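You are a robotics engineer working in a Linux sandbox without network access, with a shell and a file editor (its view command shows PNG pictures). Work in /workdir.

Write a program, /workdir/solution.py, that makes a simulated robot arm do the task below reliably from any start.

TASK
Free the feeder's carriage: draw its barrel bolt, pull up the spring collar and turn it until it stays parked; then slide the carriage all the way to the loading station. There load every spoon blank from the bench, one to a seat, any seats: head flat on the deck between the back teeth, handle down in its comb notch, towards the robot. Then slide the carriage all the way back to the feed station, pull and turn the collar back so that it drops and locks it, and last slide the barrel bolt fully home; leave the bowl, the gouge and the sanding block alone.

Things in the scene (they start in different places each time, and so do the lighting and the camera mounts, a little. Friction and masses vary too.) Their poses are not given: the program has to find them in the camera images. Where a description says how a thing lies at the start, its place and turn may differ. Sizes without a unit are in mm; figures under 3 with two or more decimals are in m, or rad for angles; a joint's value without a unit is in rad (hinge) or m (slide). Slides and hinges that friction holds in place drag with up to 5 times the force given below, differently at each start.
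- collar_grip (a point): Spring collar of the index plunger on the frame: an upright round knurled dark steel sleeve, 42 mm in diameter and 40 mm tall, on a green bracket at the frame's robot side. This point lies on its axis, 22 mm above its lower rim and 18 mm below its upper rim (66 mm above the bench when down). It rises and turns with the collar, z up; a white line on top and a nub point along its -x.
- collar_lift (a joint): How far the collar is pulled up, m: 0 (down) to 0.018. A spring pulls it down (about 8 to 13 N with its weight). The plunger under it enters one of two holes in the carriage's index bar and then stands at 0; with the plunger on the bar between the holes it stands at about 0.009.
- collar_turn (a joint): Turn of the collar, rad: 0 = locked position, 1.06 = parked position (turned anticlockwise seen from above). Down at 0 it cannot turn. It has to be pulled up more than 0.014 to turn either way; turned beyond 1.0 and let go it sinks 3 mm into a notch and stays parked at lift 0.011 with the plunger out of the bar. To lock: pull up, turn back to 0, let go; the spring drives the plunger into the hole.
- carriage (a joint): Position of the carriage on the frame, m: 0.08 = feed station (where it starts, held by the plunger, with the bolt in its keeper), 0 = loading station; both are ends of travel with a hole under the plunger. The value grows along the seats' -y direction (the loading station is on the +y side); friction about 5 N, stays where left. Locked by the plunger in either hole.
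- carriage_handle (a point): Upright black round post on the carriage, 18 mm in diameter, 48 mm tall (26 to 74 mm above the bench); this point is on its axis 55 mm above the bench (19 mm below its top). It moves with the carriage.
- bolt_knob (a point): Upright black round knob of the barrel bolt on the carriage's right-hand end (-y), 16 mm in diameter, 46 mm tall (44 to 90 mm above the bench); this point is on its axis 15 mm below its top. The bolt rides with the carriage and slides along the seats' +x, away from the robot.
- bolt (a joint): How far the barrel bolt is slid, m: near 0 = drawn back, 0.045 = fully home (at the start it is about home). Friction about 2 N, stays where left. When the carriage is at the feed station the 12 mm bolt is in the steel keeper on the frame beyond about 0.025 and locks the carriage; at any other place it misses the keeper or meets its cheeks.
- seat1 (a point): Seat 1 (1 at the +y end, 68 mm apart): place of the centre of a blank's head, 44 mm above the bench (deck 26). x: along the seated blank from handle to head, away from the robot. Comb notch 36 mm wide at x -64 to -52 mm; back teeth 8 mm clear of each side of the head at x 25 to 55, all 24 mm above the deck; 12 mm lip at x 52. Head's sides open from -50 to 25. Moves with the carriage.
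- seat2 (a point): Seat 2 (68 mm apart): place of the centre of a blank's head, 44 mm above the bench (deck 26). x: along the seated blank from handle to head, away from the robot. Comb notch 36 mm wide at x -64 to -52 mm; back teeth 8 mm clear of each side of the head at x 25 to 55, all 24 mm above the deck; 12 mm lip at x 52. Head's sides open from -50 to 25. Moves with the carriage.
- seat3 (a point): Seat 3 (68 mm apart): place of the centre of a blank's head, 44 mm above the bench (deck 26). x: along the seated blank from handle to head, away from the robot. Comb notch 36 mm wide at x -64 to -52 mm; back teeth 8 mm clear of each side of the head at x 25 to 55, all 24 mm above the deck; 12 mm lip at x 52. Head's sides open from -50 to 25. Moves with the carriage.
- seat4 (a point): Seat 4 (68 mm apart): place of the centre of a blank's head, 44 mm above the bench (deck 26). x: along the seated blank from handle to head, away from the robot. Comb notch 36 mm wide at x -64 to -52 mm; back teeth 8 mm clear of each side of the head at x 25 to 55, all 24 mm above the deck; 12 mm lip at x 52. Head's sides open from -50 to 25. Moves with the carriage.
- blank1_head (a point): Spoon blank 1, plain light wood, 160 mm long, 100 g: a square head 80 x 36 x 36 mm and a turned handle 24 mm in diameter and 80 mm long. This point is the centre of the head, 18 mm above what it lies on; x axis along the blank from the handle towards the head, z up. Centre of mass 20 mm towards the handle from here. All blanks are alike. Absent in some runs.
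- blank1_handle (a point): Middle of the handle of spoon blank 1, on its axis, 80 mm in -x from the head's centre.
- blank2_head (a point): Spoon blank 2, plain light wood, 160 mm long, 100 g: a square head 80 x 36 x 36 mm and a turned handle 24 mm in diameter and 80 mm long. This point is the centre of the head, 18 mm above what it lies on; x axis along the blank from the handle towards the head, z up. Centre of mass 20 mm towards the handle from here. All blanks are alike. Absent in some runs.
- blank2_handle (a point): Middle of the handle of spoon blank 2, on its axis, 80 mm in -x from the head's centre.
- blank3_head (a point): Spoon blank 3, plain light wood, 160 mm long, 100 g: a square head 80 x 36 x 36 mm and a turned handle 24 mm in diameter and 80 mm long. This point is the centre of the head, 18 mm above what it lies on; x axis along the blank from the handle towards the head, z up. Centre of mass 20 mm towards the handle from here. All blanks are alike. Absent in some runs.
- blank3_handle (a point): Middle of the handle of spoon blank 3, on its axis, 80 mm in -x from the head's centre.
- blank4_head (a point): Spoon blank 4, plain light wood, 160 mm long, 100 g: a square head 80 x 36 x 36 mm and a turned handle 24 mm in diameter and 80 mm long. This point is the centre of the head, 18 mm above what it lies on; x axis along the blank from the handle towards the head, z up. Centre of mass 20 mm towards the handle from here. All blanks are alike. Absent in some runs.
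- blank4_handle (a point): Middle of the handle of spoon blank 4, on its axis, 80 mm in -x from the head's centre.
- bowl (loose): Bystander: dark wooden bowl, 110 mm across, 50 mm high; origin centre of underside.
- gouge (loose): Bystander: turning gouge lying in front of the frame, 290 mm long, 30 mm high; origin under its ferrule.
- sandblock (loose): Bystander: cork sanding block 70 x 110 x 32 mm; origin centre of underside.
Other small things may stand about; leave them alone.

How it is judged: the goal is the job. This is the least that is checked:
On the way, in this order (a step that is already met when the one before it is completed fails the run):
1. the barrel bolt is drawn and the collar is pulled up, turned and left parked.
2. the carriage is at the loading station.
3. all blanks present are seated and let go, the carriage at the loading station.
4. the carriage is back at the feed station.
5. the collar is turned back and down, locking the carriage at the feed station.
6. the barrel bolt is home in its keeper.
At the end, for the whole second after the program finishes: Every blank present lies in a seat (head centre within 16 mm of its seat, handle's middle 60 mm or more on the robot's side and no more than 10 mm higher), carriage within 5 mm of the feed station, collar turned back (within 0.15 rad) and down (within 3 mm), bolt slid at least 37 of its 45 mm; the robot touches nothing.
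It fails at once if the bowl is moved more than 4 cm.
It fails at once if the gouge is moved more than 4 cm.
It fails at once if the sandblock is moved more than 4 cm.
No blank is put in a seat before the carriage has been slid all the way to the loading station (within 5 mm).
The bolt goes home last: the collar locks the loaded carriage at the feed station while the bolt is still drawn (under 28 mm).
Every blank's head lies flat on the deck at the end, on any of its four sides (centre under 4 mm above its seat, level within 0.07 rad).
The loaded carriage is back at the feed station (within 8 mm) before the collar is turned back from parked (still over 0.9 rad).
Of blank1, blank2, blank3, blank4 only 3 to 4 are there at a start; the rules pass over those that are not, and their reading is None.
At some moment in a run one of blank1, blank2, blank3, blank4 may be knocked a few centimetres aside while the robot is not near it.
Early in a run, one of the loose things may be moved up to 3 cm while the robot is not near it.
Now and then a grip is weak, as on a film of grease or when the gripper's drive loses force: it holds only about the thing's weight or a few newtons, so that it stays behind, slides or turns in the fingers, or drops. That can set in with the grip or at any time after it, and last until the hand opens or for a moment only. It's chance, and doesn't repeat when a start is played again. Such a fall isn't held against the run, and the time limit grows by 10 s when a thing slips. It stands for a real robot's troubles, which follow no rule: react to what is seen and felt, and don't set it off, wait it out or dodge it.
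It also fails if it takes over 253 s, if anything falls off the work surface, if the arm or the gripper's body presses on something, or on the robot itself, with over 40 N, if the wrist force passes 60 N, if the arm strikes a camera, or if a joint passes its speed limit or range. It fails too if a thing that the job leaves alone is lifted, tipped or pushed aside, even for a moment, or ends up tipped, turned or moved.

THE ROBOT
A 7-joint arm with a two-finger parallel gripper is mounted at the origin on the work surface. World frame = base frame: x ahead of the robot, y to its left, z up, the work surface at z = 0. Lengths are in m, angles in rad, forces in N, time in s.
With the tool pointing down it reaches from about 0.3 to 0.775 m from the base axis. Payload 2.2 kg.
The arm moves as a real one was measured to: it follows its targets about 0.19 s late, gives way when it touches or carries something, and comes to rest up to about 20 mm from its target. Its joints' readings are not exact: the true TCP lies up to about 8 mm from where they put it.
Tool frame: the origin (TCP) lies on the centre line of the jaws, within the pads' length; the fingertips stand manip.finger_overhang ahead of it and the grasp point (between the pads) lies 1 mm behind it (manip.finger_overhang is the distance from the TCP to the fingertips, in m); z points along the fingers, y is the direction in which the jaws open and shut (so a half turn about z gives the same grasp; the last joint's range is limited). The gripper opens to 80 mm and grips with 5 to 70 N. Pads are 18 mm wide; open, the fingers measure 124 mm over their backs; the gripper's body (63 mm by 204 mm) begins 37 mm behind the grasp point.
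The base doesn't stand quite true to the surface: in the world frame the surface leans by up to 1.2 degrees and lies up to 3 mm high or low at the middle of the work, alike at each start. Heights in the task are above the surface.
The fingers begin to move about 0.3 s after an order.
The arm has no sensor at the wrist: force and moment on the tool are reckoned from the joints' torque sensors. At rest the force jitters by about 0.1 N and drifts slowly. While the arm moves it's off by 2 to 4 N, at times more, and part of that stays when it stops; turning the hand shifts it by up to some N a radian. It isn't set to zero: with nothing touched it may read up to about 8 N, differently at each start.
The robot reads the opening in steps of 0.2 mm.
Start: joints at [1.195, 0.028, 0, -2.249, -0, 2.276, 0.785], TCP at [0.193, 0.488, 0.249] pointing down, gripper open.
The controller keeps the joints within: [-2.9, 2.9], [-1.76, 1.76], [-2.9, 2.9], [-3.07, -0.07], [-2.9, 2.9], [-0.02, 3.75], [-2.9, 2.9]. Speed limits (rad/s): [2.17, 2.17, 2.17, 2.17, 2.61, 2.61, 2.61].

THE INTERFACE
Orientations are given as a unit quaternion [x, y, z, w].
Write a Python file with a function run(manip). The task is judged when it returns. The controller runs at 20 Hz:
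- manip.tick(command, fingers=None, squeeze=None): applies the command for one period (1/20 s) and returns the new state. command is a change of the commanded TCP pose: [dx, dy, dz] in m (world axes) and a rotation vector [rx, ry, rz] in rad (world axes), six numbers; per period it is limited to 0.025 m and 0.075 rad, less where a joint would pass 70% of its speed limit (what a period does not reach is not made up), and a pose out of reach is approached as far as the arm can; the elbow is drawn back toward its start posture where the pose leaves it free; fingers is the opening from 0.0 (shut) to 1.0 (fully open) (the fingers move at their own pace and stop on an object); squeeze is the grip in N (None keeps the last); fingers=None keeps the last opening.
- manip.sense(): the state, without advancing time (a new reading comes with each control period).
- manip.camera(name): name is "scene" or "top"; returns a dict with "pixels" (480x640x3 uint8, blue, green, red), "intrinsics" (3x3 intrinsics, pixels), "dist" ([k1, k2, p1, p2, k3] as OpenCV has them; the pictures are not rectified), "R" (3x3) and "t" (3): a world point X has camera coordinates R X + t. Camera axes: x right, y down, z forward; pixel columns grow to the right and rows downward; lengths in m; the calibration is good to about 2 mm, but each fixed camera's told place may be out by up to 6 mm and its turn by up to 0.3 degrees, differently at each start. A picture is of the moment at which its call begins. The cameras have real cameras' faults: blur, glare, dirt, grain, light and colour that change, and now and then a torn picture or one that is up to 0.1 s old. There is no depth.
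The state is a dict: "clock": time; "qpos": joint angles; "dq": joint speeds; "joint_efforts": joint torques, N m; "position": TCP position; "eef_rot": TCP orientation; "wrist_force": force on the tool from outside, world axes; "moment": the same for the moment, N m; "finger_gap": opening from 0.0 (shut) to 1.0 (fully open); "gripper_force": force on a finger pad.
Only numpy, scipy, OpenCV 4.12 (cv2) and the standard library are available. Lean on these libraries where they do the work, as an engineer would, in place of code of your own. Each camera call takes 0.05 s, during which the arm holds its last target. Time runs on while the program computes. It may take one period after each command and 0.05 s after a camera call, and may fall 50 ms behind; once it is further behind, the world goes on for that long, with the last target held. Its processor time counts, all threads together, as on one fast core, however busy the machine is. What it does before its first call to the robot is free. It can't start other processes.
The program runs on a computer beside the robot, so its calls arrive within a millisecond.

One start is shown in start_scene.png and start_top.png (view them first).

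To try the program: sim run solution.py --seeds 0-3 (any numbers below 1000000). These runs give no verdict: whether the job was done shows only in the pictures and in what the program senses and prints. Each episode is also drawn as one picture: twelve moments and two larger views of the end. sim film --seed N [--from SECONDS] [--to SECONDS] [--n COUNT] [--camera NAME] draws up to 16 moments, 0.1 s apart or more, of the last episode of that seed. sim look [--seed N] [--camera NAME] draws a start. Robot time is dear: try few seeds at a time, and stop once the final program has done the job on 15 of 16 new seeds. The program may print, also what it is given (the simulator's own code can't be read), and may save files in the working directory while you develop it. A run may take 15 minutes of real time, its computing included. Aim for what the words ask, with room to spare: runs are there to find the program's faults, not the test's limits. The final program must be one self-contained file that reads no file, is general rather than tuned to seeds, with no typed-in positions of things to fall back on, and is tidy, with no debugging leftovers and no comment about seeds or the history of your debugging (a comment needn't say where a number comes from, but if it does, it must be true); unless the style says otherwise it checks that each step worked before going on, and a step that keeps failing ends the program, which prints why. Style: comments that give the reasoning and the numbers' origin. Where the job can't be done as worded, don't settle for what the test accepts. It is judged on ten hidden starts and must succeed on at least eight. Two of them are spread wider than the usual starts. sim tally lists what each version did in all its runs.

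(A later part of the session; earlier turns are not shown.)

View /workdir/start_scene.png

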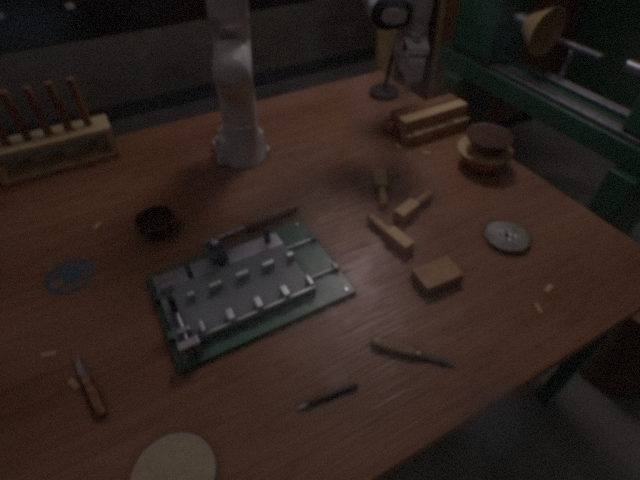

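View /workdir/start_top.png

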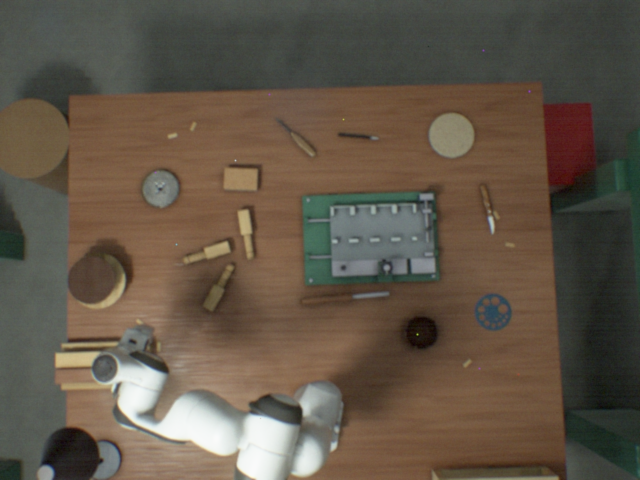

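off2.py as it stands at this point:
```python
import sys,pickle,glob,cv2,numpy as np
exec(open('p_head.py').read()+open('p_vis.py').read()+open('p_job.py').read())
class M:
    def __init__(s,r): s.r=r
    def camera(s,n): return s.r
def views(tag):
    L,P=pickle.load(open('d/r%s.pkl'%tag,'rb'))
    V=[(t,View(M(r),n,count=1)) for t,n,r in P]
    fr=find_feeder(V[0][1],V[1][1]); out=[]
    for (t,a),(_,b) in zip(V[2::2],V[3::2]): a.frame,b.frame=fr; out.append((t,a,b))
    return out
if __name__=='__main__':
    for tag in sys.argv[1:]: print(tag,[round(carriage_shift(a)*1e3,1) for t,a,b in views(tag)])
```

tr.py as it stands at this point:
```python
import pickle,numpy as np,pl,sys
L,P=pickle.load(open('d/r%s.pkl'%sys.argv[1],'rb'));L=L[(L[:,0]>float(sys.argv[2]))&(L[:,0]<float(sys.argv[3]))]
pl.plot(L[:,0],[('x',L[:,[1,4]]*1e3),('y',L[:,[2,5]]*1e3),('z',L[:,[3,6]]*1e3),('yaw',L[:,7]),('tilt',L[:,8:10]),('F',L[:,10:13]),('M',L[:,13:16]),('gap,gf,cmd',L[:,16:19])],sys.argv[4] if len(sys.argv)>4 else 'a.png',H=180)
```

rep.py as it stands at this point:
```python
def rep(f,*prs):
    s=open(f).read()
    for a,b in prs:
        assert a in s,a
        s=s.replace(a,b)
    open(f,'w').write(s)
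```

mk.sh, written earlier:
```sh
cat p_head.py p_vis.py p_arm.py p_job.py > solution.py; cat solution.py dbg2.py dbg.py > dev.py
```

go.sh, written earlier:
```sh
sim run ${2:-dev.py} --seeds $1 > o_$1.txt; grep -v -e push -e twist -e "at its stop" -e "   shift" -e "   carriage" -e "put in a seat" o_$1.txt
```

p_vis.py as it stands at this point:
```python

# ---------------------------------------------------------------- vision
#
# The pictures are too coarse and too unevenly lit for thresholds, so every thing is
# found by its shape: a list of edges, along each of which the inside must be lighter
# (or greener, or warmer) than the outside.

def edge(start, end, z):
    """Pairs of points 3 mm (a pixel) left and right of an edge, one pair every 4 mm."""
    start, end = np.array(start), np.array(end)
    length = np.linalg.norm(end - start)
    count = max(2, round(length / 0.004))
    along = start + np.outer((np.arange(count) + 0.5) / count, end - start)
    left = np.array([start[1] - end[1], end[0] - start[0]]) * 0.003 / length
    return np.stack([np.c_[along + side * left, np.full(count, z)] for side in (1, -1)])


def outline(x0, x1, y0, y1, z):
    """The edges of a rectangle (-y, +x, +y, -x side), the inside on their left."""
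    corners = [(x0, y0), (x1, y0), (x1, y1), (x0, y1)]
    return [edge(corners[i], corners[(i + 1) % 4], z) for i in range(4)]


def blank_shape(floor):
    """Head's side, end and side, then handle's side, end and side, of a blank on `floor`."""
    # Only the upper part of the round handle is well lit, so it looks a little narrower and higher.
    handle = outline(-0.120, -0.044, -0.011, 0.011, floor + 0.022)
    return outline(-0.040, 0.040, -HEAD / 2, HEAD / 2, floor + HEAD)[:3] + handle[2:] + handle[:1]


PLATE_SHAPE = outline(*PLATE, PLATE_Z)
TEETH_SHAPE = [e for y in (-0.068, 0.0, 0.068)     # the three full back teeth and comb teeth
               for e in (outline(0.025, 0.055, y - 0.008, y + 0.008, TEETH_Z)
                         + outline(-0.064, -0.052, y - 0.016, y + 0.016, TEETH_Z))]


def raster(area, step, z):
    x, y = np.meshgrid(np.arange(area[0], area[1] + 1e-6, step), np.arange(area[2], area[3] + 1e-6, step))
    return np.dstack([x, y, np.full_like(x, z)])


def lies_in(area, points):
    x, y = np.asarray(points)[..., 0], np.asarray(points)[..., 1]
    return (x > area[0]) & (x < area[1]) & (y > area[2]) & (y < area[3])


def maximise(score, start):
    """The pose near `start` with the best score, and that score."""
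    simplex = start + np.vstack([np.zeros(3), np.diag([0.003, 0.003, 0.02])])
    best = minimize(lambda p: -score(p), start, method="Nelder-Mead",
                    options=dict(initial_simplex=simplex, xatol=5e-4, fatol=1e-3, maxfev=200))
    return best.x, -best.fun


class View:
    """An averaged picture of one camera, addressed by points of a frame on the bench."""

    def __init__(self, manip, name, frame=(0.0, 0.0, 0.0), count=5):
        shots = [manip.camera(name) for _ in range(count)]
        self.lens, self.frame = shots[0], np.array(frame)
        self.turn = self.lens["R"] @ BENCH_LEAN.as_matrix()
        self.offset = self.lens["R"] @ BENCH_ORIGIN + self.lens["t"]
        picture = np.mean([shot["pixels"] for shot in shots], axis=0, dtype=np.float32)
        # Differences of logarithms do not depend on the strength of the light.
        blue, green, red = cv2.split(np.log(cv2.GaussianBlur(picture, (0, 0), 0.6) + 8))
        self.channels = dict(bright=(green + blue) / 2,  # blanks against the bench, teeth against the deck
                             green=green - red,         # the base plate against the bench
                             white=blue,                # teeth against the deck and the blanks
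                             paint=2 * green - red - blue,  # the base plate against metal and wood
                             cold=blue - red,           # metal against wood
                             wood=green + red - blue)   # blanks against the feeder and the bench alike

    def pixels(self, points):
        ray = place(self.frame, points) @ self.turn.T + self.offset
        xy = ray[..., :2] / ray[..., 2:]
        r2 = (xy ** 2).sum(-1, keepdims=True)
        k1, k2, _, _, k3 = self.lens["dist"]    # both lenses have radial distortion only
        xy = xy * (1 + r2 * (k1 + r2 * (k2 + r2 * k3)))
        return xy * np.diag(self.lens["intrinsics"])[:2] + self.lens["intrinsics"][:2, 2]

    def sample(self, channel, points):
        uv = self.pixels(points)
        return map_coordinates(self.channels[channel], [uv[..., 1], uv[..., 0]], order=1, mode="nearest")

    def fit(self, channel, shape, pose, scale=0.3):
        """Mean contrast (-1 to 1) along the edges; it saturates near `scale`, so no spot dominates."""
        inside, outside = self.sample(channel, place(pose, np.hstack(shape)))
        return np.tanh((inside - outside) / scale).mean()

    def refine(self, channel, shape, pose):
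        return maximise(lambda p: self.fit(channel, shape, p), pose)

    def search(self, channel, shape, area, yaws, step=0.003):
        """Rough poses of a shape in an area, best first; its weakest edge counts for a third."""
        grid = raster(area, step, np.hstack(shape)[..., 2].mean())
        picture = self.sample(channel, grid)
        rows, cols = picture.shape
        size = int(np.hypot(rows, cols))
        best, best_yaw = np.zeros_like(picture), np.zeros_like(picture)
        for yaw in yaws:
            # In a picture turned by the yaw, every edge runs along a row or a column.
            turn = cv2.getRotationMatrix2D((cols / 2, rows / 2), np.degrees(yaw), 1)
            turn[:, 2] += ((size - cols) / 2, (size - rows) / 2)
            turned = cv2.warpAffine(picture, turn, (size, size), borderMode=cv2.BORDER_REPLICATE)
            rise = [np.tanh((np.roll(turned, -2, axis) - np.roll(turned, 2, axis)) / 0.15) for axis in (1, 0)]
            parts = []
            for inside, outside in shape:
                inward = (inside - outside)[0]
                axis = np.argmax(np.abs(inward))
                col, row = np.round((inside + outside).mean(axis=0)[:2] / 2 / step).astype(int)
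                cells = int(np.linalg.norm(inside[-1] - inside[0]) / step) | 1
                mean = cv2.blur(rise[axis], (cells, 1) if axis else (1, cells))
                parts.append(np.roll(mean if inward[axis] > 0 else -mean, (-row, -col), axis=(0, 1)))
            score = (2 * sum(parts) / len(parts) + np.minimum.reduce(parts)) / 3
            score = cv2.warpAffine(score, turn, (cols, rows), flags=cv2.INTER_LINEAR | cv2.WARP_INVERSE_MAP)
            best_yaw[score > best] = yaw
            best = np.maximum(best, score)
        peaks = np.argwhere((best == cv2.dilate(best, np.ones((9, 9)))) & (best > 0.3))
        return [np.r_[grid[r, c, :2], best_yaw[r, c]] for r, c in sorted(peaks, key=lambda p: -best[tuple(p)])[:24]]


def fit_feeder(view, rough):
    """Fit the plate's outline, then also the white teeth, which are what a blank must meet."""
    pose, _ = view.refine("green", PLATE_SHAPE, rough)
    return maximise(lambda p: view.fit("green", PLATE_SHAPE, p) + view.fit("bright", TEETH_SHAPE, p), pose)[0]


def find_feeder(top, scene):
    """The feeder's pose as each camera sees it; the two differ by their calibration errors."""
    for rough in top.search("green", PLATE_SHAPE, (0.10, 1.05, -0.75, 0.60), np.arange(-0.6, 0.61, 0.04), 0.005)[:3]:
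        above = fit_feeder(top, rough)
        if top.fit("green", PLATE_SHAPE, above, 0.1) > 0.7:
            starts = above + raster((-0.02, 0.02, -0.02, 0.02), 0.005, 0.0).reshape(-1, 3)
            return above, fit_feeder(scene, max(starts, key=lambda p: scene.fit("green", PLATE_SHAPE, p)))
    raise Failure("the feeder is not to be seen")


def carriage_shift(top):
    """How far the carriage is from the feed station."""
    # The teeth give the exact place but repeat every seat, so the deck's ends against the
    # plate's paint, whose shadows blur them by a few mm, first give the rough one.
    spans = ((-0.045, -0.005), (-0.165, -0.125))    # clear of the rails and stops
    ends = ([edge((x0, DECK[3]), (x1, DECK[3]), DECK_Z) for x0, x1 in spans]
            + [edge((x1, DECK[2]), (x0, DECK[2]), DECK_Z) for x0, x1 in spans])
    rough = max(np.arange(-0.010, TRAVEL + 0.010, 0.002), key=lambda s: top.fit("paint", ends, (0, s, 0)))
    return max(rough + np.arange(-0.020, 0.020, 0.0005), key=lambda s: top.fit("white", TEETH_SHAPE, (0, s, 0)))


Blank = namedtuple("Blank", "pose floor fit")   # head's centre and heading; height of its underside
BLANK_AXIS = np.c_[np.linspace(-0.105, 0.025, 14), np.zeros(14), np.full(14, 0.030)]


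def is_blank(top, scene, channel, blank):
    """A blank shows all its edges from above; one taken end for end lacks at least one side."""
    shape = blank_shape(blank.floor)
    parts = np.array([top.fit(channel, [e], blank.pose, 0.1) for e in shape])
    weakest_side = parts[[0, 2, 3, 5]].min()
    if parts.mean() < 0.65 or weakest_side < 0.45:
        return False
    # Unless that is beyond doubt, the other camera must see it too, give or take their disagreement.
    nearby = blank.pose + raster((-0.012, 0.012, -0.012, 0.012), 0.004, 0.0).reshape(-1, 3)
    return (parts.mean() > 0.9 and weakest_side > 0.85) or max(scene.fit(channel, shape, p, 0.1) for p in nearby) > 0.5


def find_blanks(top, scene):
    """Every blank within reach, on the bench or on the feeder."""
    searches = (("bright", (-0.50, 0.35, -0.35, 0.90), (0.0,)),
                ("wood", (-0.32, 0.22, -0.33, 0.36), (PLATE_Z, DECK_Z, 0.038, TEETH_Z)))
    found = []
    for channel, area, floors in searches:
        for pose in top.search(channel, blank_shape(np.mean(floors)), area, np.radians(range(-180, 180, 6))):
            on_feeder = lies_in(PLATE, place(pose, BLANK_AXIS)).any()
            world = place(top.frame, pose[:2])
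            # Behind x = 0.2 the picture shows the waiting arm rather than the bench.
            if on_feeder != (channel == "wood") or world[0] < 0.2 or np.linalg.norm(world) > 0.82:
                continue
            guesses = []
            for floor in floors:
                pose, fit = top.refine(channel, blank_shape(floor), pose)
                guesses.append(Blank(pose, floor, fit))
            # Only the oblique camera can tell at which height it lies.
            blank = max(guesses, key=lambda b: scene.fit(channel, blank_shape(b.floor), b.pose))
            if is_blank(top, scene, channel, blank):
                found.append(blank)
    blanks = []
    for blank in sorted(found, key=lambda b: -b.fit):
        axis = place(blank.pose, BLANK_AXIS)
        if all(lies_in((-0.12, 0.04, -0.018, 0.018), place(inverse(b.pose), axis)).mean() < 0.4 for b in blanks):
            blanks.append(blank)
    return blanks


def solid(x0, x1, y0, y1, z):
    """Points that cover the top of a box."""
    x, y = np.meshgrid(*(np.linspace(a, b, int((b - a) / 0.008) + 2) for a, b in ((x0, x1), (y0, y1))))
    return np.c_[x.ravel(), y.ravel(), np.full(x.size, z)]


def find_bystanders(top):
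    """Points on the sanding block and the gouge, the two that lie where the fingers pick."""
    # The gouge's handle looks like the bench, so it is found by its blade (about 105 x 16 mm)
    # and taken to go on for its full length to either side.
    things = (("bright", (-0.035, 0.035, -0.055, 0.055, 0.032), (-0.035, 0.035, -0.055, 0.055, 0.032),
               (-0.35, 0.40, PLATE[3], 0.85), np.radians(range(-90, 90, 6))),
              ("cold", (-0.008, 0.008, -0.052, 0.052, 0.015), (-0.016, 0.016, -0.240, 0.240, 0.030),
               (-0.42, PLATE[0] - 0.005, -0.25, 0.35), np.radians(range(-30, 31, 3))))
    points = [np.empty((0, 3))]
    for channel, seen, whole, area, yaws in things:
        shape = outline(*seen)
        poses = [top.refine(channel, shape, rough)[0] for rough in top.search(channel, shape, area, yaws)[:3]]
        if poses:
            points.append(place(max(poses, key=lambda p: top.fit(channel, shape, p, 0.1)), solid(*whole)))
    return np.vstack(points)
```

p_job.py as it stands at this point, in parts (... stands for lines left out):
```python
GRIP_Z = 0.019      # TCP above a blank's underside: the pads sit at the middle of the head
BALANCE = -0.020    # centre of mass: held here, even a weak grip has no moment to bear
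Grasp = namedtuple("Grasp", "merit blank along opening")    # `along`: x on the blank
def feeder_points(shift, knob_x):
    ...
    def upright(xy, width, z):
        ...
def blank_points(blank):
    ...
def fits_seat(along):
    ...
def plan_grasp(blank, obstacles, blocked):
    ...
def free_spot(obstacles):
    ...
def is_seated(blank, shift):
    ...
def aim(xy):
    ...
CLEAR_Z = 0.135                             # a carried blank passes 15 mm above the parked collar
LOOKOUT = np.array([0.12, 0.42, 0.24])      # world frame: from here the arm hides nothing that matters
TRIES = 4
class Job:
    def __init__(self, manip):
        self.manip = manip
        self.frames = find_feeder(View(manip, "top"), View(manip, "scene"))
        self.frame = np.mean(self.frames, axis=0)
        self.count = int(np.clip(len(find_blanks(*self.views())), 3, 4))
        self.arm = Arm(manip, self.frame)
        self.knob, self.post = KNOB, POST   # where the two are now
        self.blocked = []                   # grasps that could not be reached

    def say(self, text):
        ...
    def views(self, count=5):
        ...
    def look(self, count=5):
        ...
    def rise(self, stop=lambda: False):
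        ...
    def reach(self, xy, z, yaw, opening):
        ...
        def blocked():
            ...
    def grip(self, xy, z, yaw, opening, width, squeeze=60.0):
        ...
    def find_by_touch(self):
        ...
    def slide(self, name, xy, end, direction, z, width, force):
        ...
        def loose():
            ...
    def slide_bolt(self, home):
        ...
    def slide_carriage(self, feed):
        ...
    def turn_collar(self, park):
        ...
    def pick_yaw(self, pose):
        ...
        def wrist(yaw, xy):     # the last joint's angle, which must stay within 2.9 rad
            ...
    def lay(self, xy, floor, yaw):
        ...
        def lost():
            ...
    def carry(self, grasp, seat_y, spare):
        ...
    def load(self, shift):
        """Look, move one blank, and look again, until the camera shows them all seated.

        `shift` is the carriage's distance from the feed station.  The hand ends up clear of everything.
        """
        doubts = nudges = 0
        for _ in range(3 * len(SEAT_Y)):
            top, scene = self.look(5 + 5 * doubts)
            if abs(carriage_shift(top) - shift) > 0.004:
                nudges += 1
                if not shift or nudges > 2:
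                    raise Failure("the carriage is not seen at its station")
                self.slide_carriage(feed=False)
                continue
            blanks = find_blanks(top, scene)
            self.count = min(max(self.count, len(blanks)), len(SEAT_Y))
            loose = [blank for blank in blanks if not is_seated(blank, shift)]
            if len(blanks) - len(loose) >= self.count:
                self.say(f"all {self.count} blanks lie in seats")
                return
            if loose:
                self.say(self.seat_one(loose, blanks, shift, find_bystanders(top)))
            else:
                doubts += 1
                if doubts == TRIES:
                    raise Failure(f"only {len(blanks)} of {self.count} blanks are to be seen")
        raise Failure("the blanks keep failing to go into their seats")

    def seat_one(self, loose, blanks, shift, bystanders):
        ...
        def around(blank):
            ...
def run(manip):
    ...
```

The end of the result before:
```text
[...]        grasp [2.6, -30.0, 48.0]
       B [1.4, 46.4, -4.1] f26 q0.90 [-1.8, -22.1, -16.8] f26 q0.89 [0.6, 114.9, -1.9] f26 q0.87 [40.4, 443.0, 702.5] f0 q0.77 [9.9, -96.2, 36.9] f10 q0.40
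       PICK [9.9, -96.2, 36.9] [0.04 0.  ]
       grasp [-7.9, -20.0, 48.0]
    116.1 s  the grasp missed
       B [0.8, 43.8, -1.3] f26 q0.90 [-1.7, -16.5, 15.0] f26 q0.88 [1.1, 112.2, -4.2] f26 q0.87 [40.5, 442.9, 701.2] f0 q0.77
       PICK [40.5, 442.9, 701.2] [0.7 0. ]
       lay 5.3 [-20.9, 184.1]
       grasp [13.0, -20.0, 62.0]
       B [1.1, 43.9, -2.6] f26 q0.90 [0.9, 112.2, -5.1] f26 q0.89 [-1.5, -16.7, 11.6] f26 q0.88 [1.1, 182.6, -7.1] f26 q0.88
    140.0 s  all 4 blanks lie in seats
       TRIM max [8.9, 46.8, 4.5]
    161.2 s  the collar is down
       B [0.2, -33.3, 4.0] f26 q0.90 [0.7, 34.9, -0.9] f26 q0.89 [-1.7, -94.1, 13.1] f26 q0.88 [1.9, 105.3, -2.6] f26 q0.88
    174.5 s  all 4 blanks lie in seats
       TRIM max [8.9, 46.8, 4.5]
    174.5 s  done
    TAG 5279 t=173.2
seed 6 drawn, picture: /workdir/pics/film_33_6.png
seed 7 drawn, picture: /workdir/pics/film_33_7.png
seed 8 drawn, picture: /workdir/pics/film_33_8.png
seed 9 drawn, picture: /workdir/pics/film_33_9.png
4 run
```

```bash
cd /workdir; cat > show.py <<'E'
from off2 import *
rows=[]
for a in sys.argv[1:]:
    tag,*ids=a.split(':'); V=views(tag); r=[]
    for i in ids:
        t,top,sc=V[int(i)]; B=find_blanks(top,sc)
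        for v in (top,sc):
            G=raster((-.36,.2,-.25,.75),.001,.036).transpose(1,0,2)[::-1,::-1]; u=v.pixels(G).astype('f4')
            I=cv2.remap(v.lens['pixels'],u[...,0],u[...,1],cv2.INTER_CUBIC); I=np.clip(I*(120/I.mean()),0,255).astype('u1')
            if v is top:
              for b in B:
                for p in place(b.pose,np.hstack(blank_shape(0)).mean(0)): cv2.circle(I,(int((.75-p[1])*1e3),int((.2-p[0])*1e3)),0,(0,0,255))
            cv2.putText(I,'%s %.0f'%(tag,t),(5,20),0,.7,(255,255,255)); r.append(I)
        rows.append(np.hstack(r[-2:]))
cv2.imwrite('a.png',np.vstack(rows))
E
python3 show.py 5642:1 5279:1:4; python3 tr.py 5642 48 76 b.png
```

View /workdir/a.png

View /workdir/b.png

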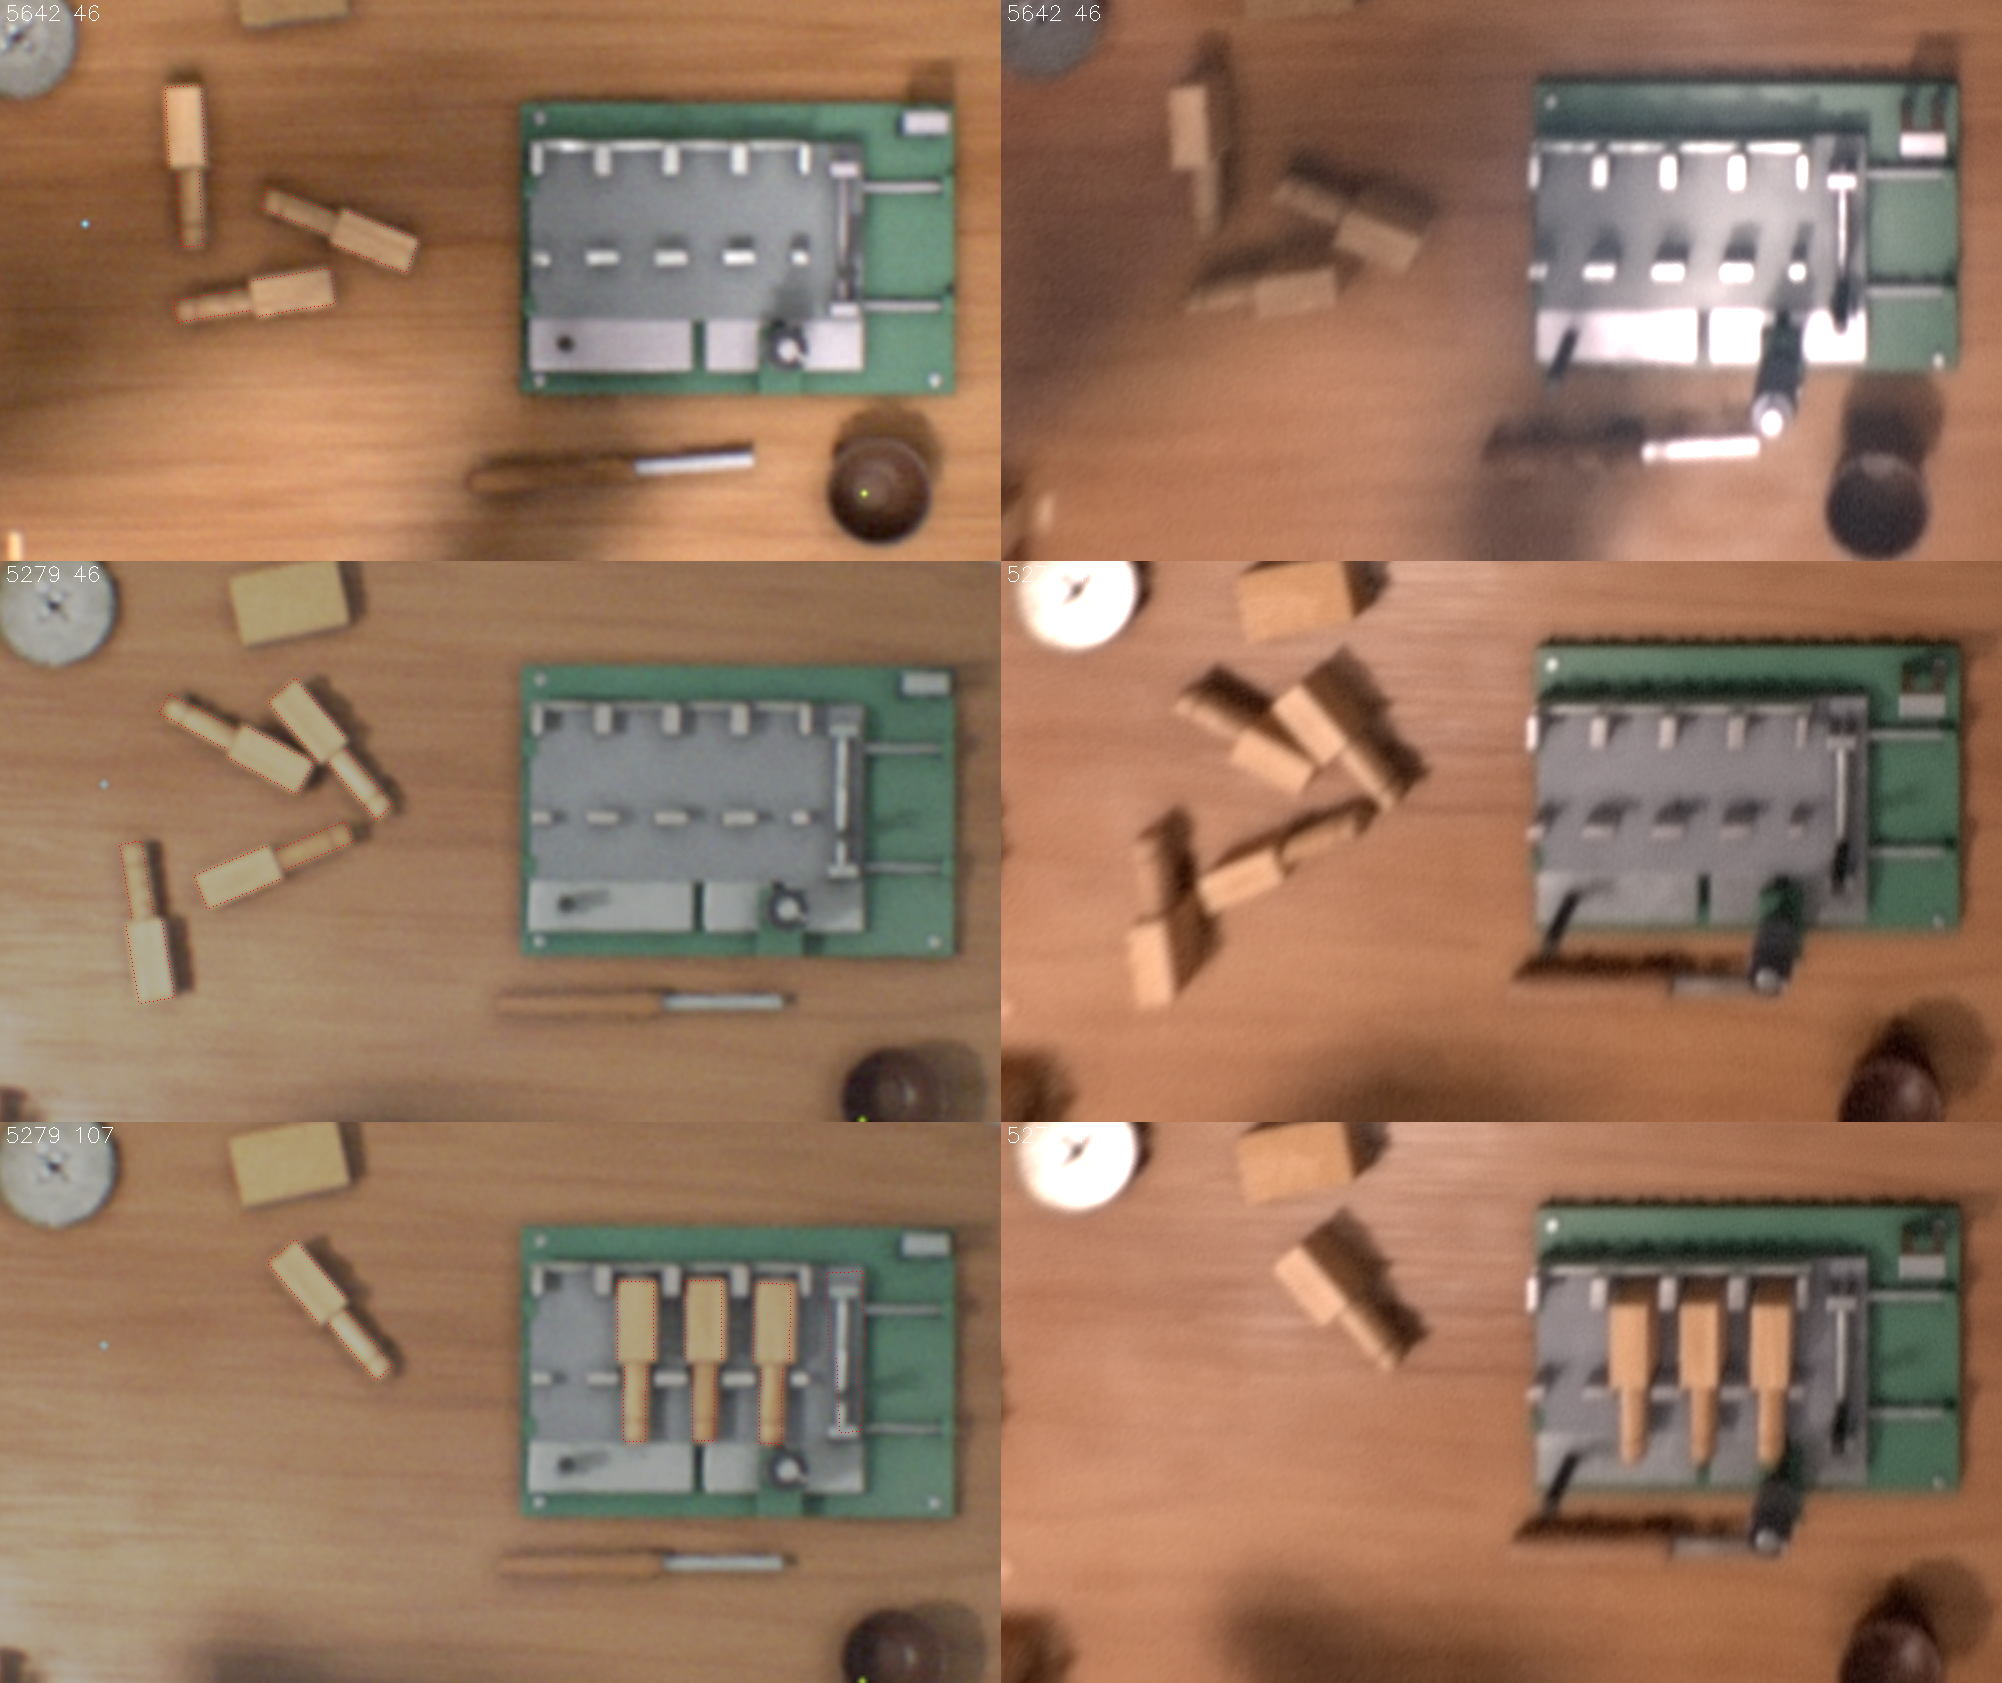

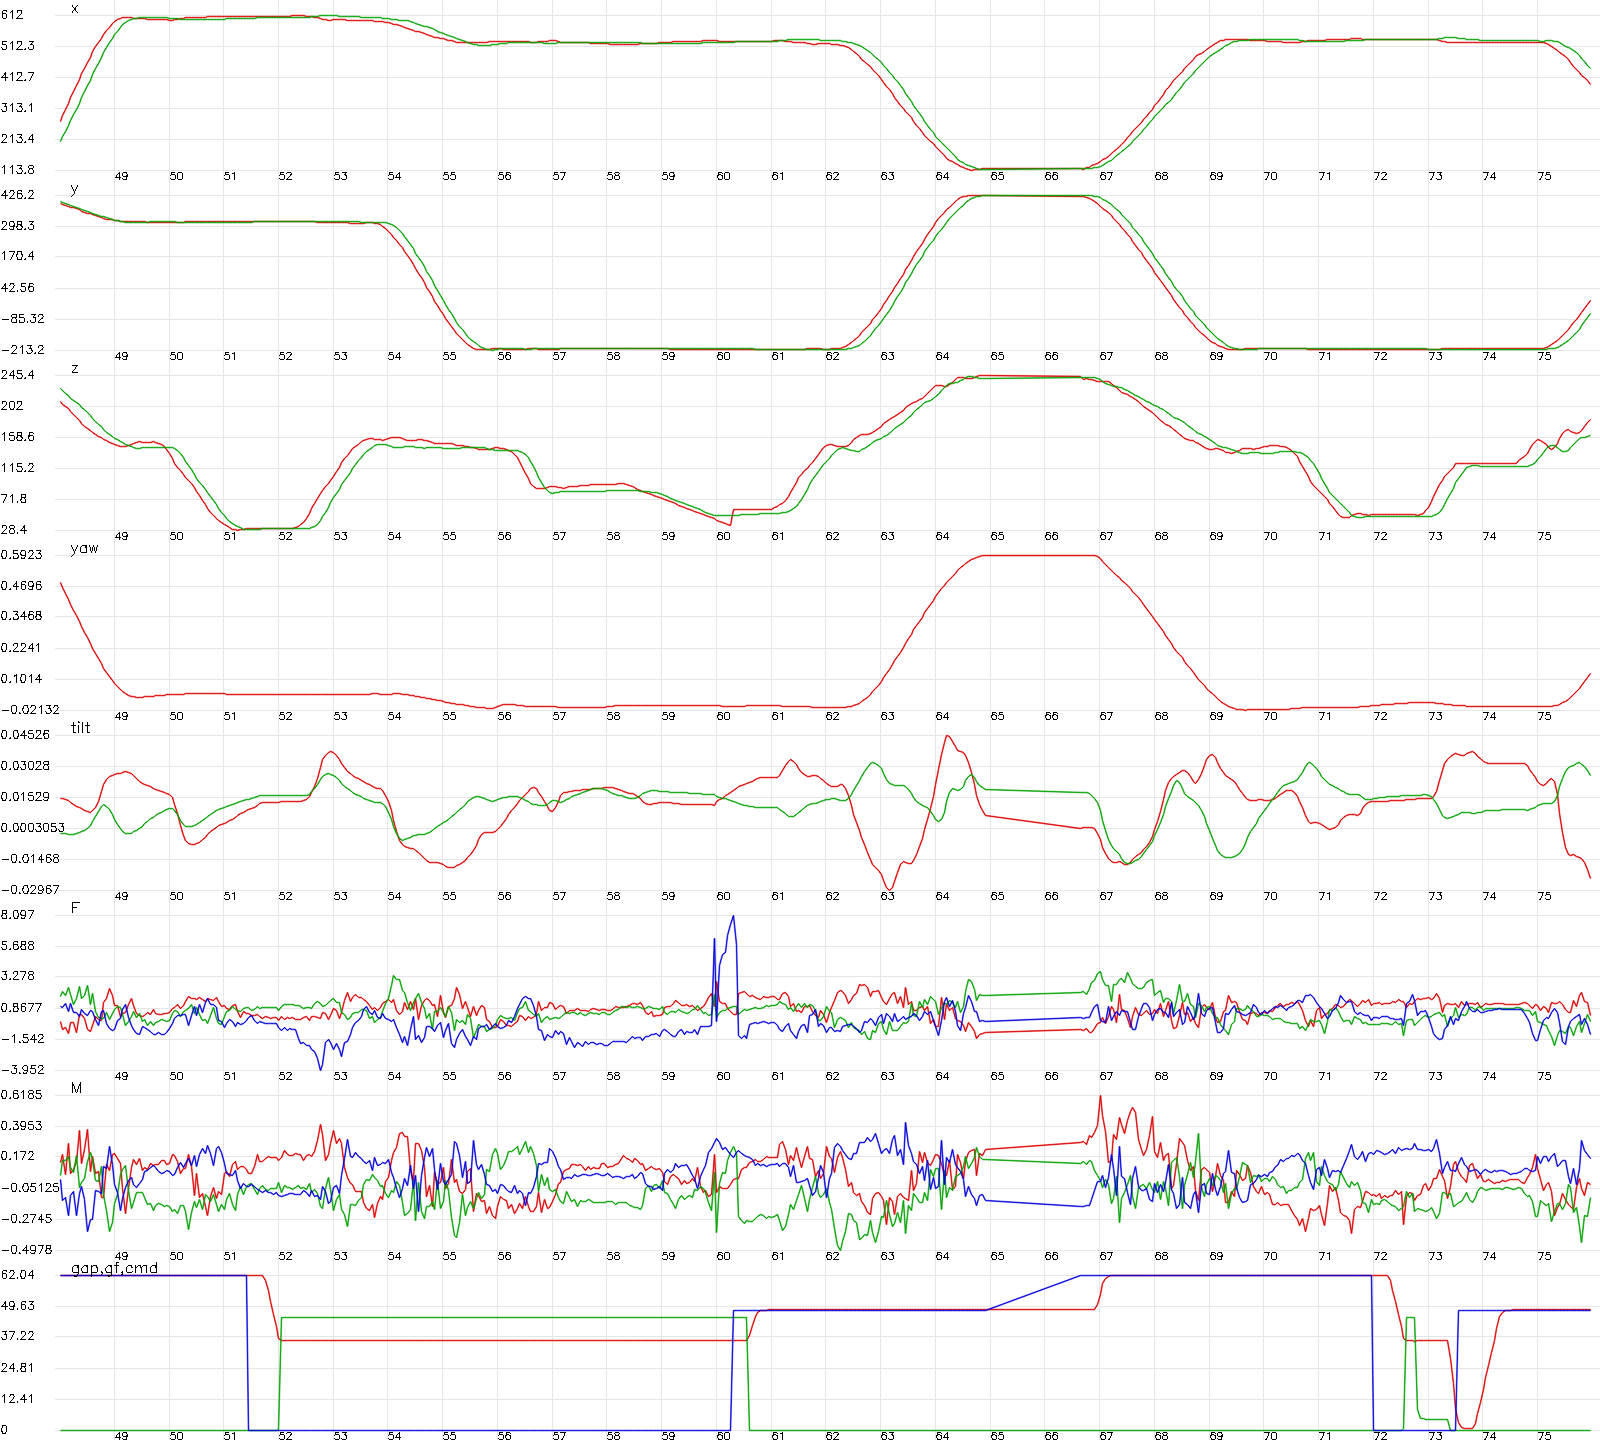

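```bash
cd /workdir; python3 - <<'E'
from rep import rep
rep('p_vis.py',("""    # Unless that is beyond doubt,""","""    # The bolt on its bed has much the same outline, but it is as grey as the index bar.
    if blank.floor:
        metal = np.median(top.sample("cold", raster((-0.165, -0.130, -0.100, 0.140), 0.005, DECK_Z)))
        if np.median(top.sample("cold", place(blank.pose, BLANK_AXIS + UP * blank.floor))) > metal - 0.1:
            return False
    # Unless the outline is beyond doubt,"""),("            blanks.append(blank)\n    return blanks","            blanks.append(blank)\n    return blanks[:len(SEAT_Y)]"))
rep('p_job.py',("self.count = int(np.clip(len(find_blanks(*self.views())), 3, 4))","self.count = max(3, len(find_blanks(*self.views())))    # there are three or four"),
("self.count = min(max(self.count, len(blanks)), len(SEAT_Y))","self.count = max(self.count, len(blanks))"),("- shift) > 0.004","- shift) > 0.003"))
E
sh mk.sh; cat > off6.py <<'E'
from off2 import *
for tag in sys.argv[1:]:
    print(tag,[len(find_blanks(a,b)) for t,a,b in views(tag)])
E
python3 off6.py 5279 5642 6377 9220 564 3721 6619 8498
cat > flt.py <<'E'

# fault injection for tests
_ST=dict(n=0,arm=None,xy=None,open=False,weak=False,g=0)
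_lay=Job.lay
def _l(s,xy,*a):
    _ST['n']+=1; _ST['xy']=xy; _ST['arm']=s.arm
    try: return _lay(s,xy,*a)
    finally: _ST['xy']=None; _ST['open']=False
Job.lay=_l
_grip=Job.grip
def _g(s,*a,**k):
    _ST['g']+=1; _ST['weak']=False; r=_grip(s,*a,**k); _ST['t0']=s.arm.state['clock']; _ST['weak']=_ST['g'] in WEAK; return r
Job.grip=_g
_tick=_Spy.tick
def _t(s,c,f=None,q=None):
    if _ST['xy'] is not None and _ST['n'] in DROP:
        p=_ST['arm'].position
        if np.linalg.norm(p[:2]-_ST['xy'])<DROP[_ST['n']] and p[2]>.12 and 'd%d'%_ST['n'] not in _ST: _ST['d%d'%_ST['n']]=s.t; print('   INJECT drop')
        if 0<=s.t-_ST.get('d%d'%_ST['n'],-9)<.35: f=.55
    if _ST['weak'] and f==0 and s.t-_ST['t0']>WEAK[_ST['g']]: q=5.
    elif f>0: _ST['weak']=False
    return _tick(s,c,f,q)
_Spy.tick=_t
E
mkf(){ (cat dev.py; echo "$1"; cat flt.py) > $2; }
mkf "DROP={1:.17,3:.004};WEAK={4:.3}" f1.py; mkf "DROP={2:.1};WEAK={3:.3,5:2.2,7:.5}" f2.py; mkf "DROP={1:.26,3:.13};WEAK={}" f3.py
sh go.sh 10 f1.py > r1 & sh go.sh 11 f2.py > r2 & sh go.sh 13 f3.py > r3; wait; cat r1 r2 r3
```

```text
5279 [4, 4, 4, 4, 4, 4, 4, 4]
5642 [3, 3, 3, 3, 3, 3, 3, 3]
6377 [4, 4, 4, 4, 4, 4, 4]
9220 [4, 4, 4, 4, 4, 4, 4]
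564 [3, 3, 3, 3, 3, 3, 3, 3]
3721 [3, 3, 3, 3, 3, 3, 3, 3]
6619 [4, 4, 4, 4, 4, 4, 4]
8498 [3, 3, 3, 3, 3, 3]
seed 10: ran (177.16 s, 9.11 s of it while the program computed)
  peaks (forces smoothed over 0.04 s; joint_speed as a share of its limit): {'wrist_N': 36.09, 'joint_speed': 0.65}
  printed:
       B [-167.2, 355.7, 1026.1] f0 q0.80 [-40.5, 581.2, 1371.3] f0 q0.80 [-137.1, 499.1, 2133.5] f0 q0.75 [60.5, 395.5, 1680.6] f0 q0.75
       FRAME [590.0, -151.7, -44.8] [-1.6, 6.6, 0.0]
     30.0 s  the collar slipped
     38.2 s  the collar is parked
       B [-167.4, 355.4, 1024.1] f0 q0.79 [-41.4, 582.2, 1529.0] f0 q0.77 [-98.2, 495.6, 2171.5] f0 q0.75 [60.5, 395.4, 1680.7] f0 q0.74
       PICK [-167.4, 355.4, 1024.1] [1.02 0.  ]
       INJECT drop
       lay None [-19.9, -21.9]
       grasp [13.0, -20.0, 62.0]
     63.4 s  the blank slipped from the fingers
       B [11.4, -21.8, 56.3] f26 q0.92 [-41.4, 582.2, 1528.9] f0 q0.78 [-98.2, 495.5, 2172.1] f0 q0.75 [60.5, 395.4, 1680.5] f0 q0.74
       PICK [11.4, -21.8, 56.3] [0.06 0.  ]
       lay -0.2 [-20.2, -21.9]
       grasp [13.0, -20.0, 62.0]
       B [1.6, -20.7, -5.0] f26 q0.94 [-41.4, 582.2, 1529.8] f0 q0.77 [-98.1, 495.6, 2171.6] f0 q0.75 [60.5, 395.4, 1680.9] f0 q0.74
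       PICK [-41.4, 582.2, 1529.8] [1.53 0.  ]
       INJECT drop
       lay None [-21.1, 46.8]
       grasp [13.0, -20.0, 62.0]
     97.6 s  the blank slipped from the fingers
       B [1.6, -20.8, -8.0] f26 q0.94 [2.9, 52.7, 13.6] f26 q0.91 [-98.2, 495.5, 2167.0] f0 q0.75 [60.5, 395.4, 1680.8] f0 q0.74
       PICK [-98.2, 495.5, 2167.0] [2.17 0.  ]
       lay -0.1 [-22.4, 115.4]
       grasp [13.0, -20.0, 62.0]
       B [1.5, -20.8, -8.0] f26 q0.94 [0.7, 115.1, 0.9] f26 q0.92 [2.9, 52.8, 14.3] f26 q0.92 [60.5, 395.5, 1680.4] f0 q0.74
       PICK [60.5, 395.5, 1680.4] [1.68 0.  ]
       lay 0.1 [6.5, 184.1]
       grasp [6.0, 8.0, 54.0]
       B [1.6, -20.9, -8.1] f26 q0.94 [-1.1, 183.2, 20.0] f26 q0.94 [-0.2, 115.2, 1.1] f38 q0.92 [2.9, 52.8, 14.1] f26 q0.92
    140.4 s  all 4 blanks lie in seats
       TRIM max [11.6, 46.9, 3.3]
    161.4 s  the collar is down
       B [-1.2, 103.0, 21.5] f26 q0.94 [2.1, -100.6, -2.7] f26 q0.93 [1.1, 35.4, 7.5] f26 q0.92 [2.7, -27.1, 20.9] f26 q0.92
    175.7 s  all 4 blanks lie in seats
       TRIM max [11.6, 46.9, 3.3]
    175.7 s  done
    TAG 3652 t=174.1
seed 10 drawn, picture: /workdir/pics/film_34_10.png
1 run
seed 11: ran (181.47 s, 8.22 s of it while the program computed)
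  peaks (forces smoothed over 0.04 s; joint_speed as a share of its limit): {'wrist_N': 35.7, 'joint_speed': 0.69}
  printed:
       B [7.8, 336.6, -3214.3] f0 q0.69 [-165.7, 596.3, 2075.0] f0 q0.59 [-122.6, 329.2, -153.2] f0 q0.56 [-32.3, 694.9, 81.7] f0 q0.54
       FRAME [543.1, -244.7, -54.5] [-7.0, -0.3, 0.0]
     20.0 s  the bolt did not meet its stop (40 mm to go)
     37.7 s  the collar sank 1 mm
     46.1 s  the collar is parked
     53.2 s  the carriage did not meet its stop (79 mm to go)
       B [10.1, 336.6, 3067.4] f0 q0.67 [-74.6, 349.1, -312.8] f0 q0.60 [-165.7, 596.4, 2073.8] f0 q0.59 [-32.5, 695.3, 87.1] f0 q0.57
       PICK [10.1, 336.6, 3067.4] [3.07 0.  ]
       lay 4.2 [-23.8, -21.9]
       grasp [13.0, -20.0, 62.0]
       B [-4.8, -23.3, -3.0] f26 q0.77 [-73.1, 348.9, -309.1] f0 q0.63 [-165.7, 596.2, 2075.4] f0 q0.60 [-32.5, 694.7, 80.9] f0 q0.58
       PICK [-73.1, 348.9, -309.1] [-0.31  0.  ]
       INJECT drop
       lay None [-20.1, 46.8]
       grasp [13.0, -20.0, 62.0]
    100.1 s  the blank slipped from the fingers
       B [-4.6, -23.0, -1.4] f26 q0.71 [0.0, 48.0, 115.4] f26 q0.68 [-165.7, 596.2, 2075.0] f0 q0.59 [-32.5, 695.2, 86.0] f0 q0.57
       PICK [-165.7, 596.2, 2075.0] [2.07 0.  ]
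       lay -9.3 [-22.2, 115.4]
       grasp [13.0, -20.0, 62.0]
       B [-0.7, 114.6, 22.4] f26 q0.71 [-4.6, -23.0, -1.7] f26 q0.71 [1.1, 47.5, 106.2] f26 q0.68 [-32.8, 695.2, 85.3] f0 q0.57
       PICK [-32.8, 695.2, 85.3] [0.09 0.  ]
       lay 5.1 [-21.5, 184.1]
       grasp [13.0, -20.0, 62.0]
       B [5.8, 183.5, 15.6] f26 q0.77 [-0.8, 114.7, 24.3] f26 q0.74 [-4.6, -23.0, -1.1] f26 q0.74 [0.9, 47.5, 107.9] f26 q0.72
    144.6 s  all 4 blanks lie in seats
       TRIM max [8.4, 46.8, 2.9]
    165.6 s  the collar is down
       B [-0.3, -32.6, 99.2] f26 q0.79 [5.5, 103.3, 14.6] f26 q0.79 [-0.5, 34.5, 26.8] f26 q0.78 [-8.1, -101.3, -43.9] f26 q0.77
    180.1 s  all 4 blanks lie in seats
       TRIM max [8.4, 46.8, 2.9]
    180.1 s  done
    TAG 441 t=178.5
seed 11 drawn, picture: /workdir/pics/film_36_11.png
1 run
seed 13: ran (156.32 s, 8.28 s of it while the program computed)
  peaks (forces smoothed over 0.04 s; joint_speed as a share of its limit): {'wrist_N': 35.34, 'joint_speed': 0.68}
  printed:
       B [-53.7, 312.2, -2795.4] f0 q0.76 [-142.9, 484.9, 2442.4] f0 q0.66 [-128.6, 577.1, 140.0] f0 q0.55
       FRAME [597.5, -174.3, -27.9] [1.2, 5.3, -0.0]
     32.7 s  the collar is parked
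       B [-53.7, 312.2, -2795.4] f0 q0.77 [-132.5, 523.2, 3048.2] f0 q0.75 [-130.3, 584.3, 15.2] f0 q0.59
       PICK [-53.7, 312.2, -2795.4] [3.49 0.  ]
       INJECT drop
       lay None [-23.5, 46.8]
       grasp [13.0, -20.0, 62.0]
     58.6 s  the blank slipped from the fingers
       B [-68.9, 270.2, -3141.5] f0 q0.76 [-132.5, 523.1, 3047.3] f0 q0.74 [-130.3, 584.3, 16.3] f0 q0.59
       PICK [-132.5, 523.1, 3047.3] [3.05 0.  ]
       lay 0.2 [-23.4, 46.8]
       grasp [2.4, -20.0, 48.0]
       B [1.5, 45.9, -8.2] f26 q0.90 [-69.1, 270.1, -3140.6] f0 q0.77 [-130.2, 584.3, 20.7] f0 q0.59
       PICK [-130.2, 584.3, 20.7] [0.02 0.  ]
       INJECT drop
       lay None [-21.5, 115.4]
       grasp [13.0, -20.0, 62.0]
     94.0 s  the blank slipped from the fingers
       B [1.5, 46.1, -6.5] f26 q0.91 [-3.0, 116.9, 118.0] f26 q0.87 [-69.0, 270.1, -3140.8] f0 q0.77
       PICK [-69.0, 270.1, -3140.8] [3.14 0.  ]
       lay 0.4 [-33.8, 184.1]
       grasp [-3.9, -30.0, 48.0]
       B [1.5, 46.0, -10.1] f26 q0.91 [1.2, 183.4, 17.5] f26 q0.89 [-3.1, 116.9, 115.6] f26 q0.88
    120.3 s  all 3 blanks lie in seats
       TRIM max [8.8, 46.8, 2.8]
    141.5 s  the collar is down
       B [-0.2, -33.9, -4.5] f26 q0.92 [0.7, 103.2, 14.7] f26 q0.90 [-3.4, 37.3, 123.8] f26 q0.87
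    154.9 s  all 3 blanks lie in seats
       TRIM max [8.8, 46.8, 2.8]
    154.9 s  done
    TAG 5878 t=153.3
seed 13 drawn, picture: /workdir/pics/film_35_13.png
1 run
```

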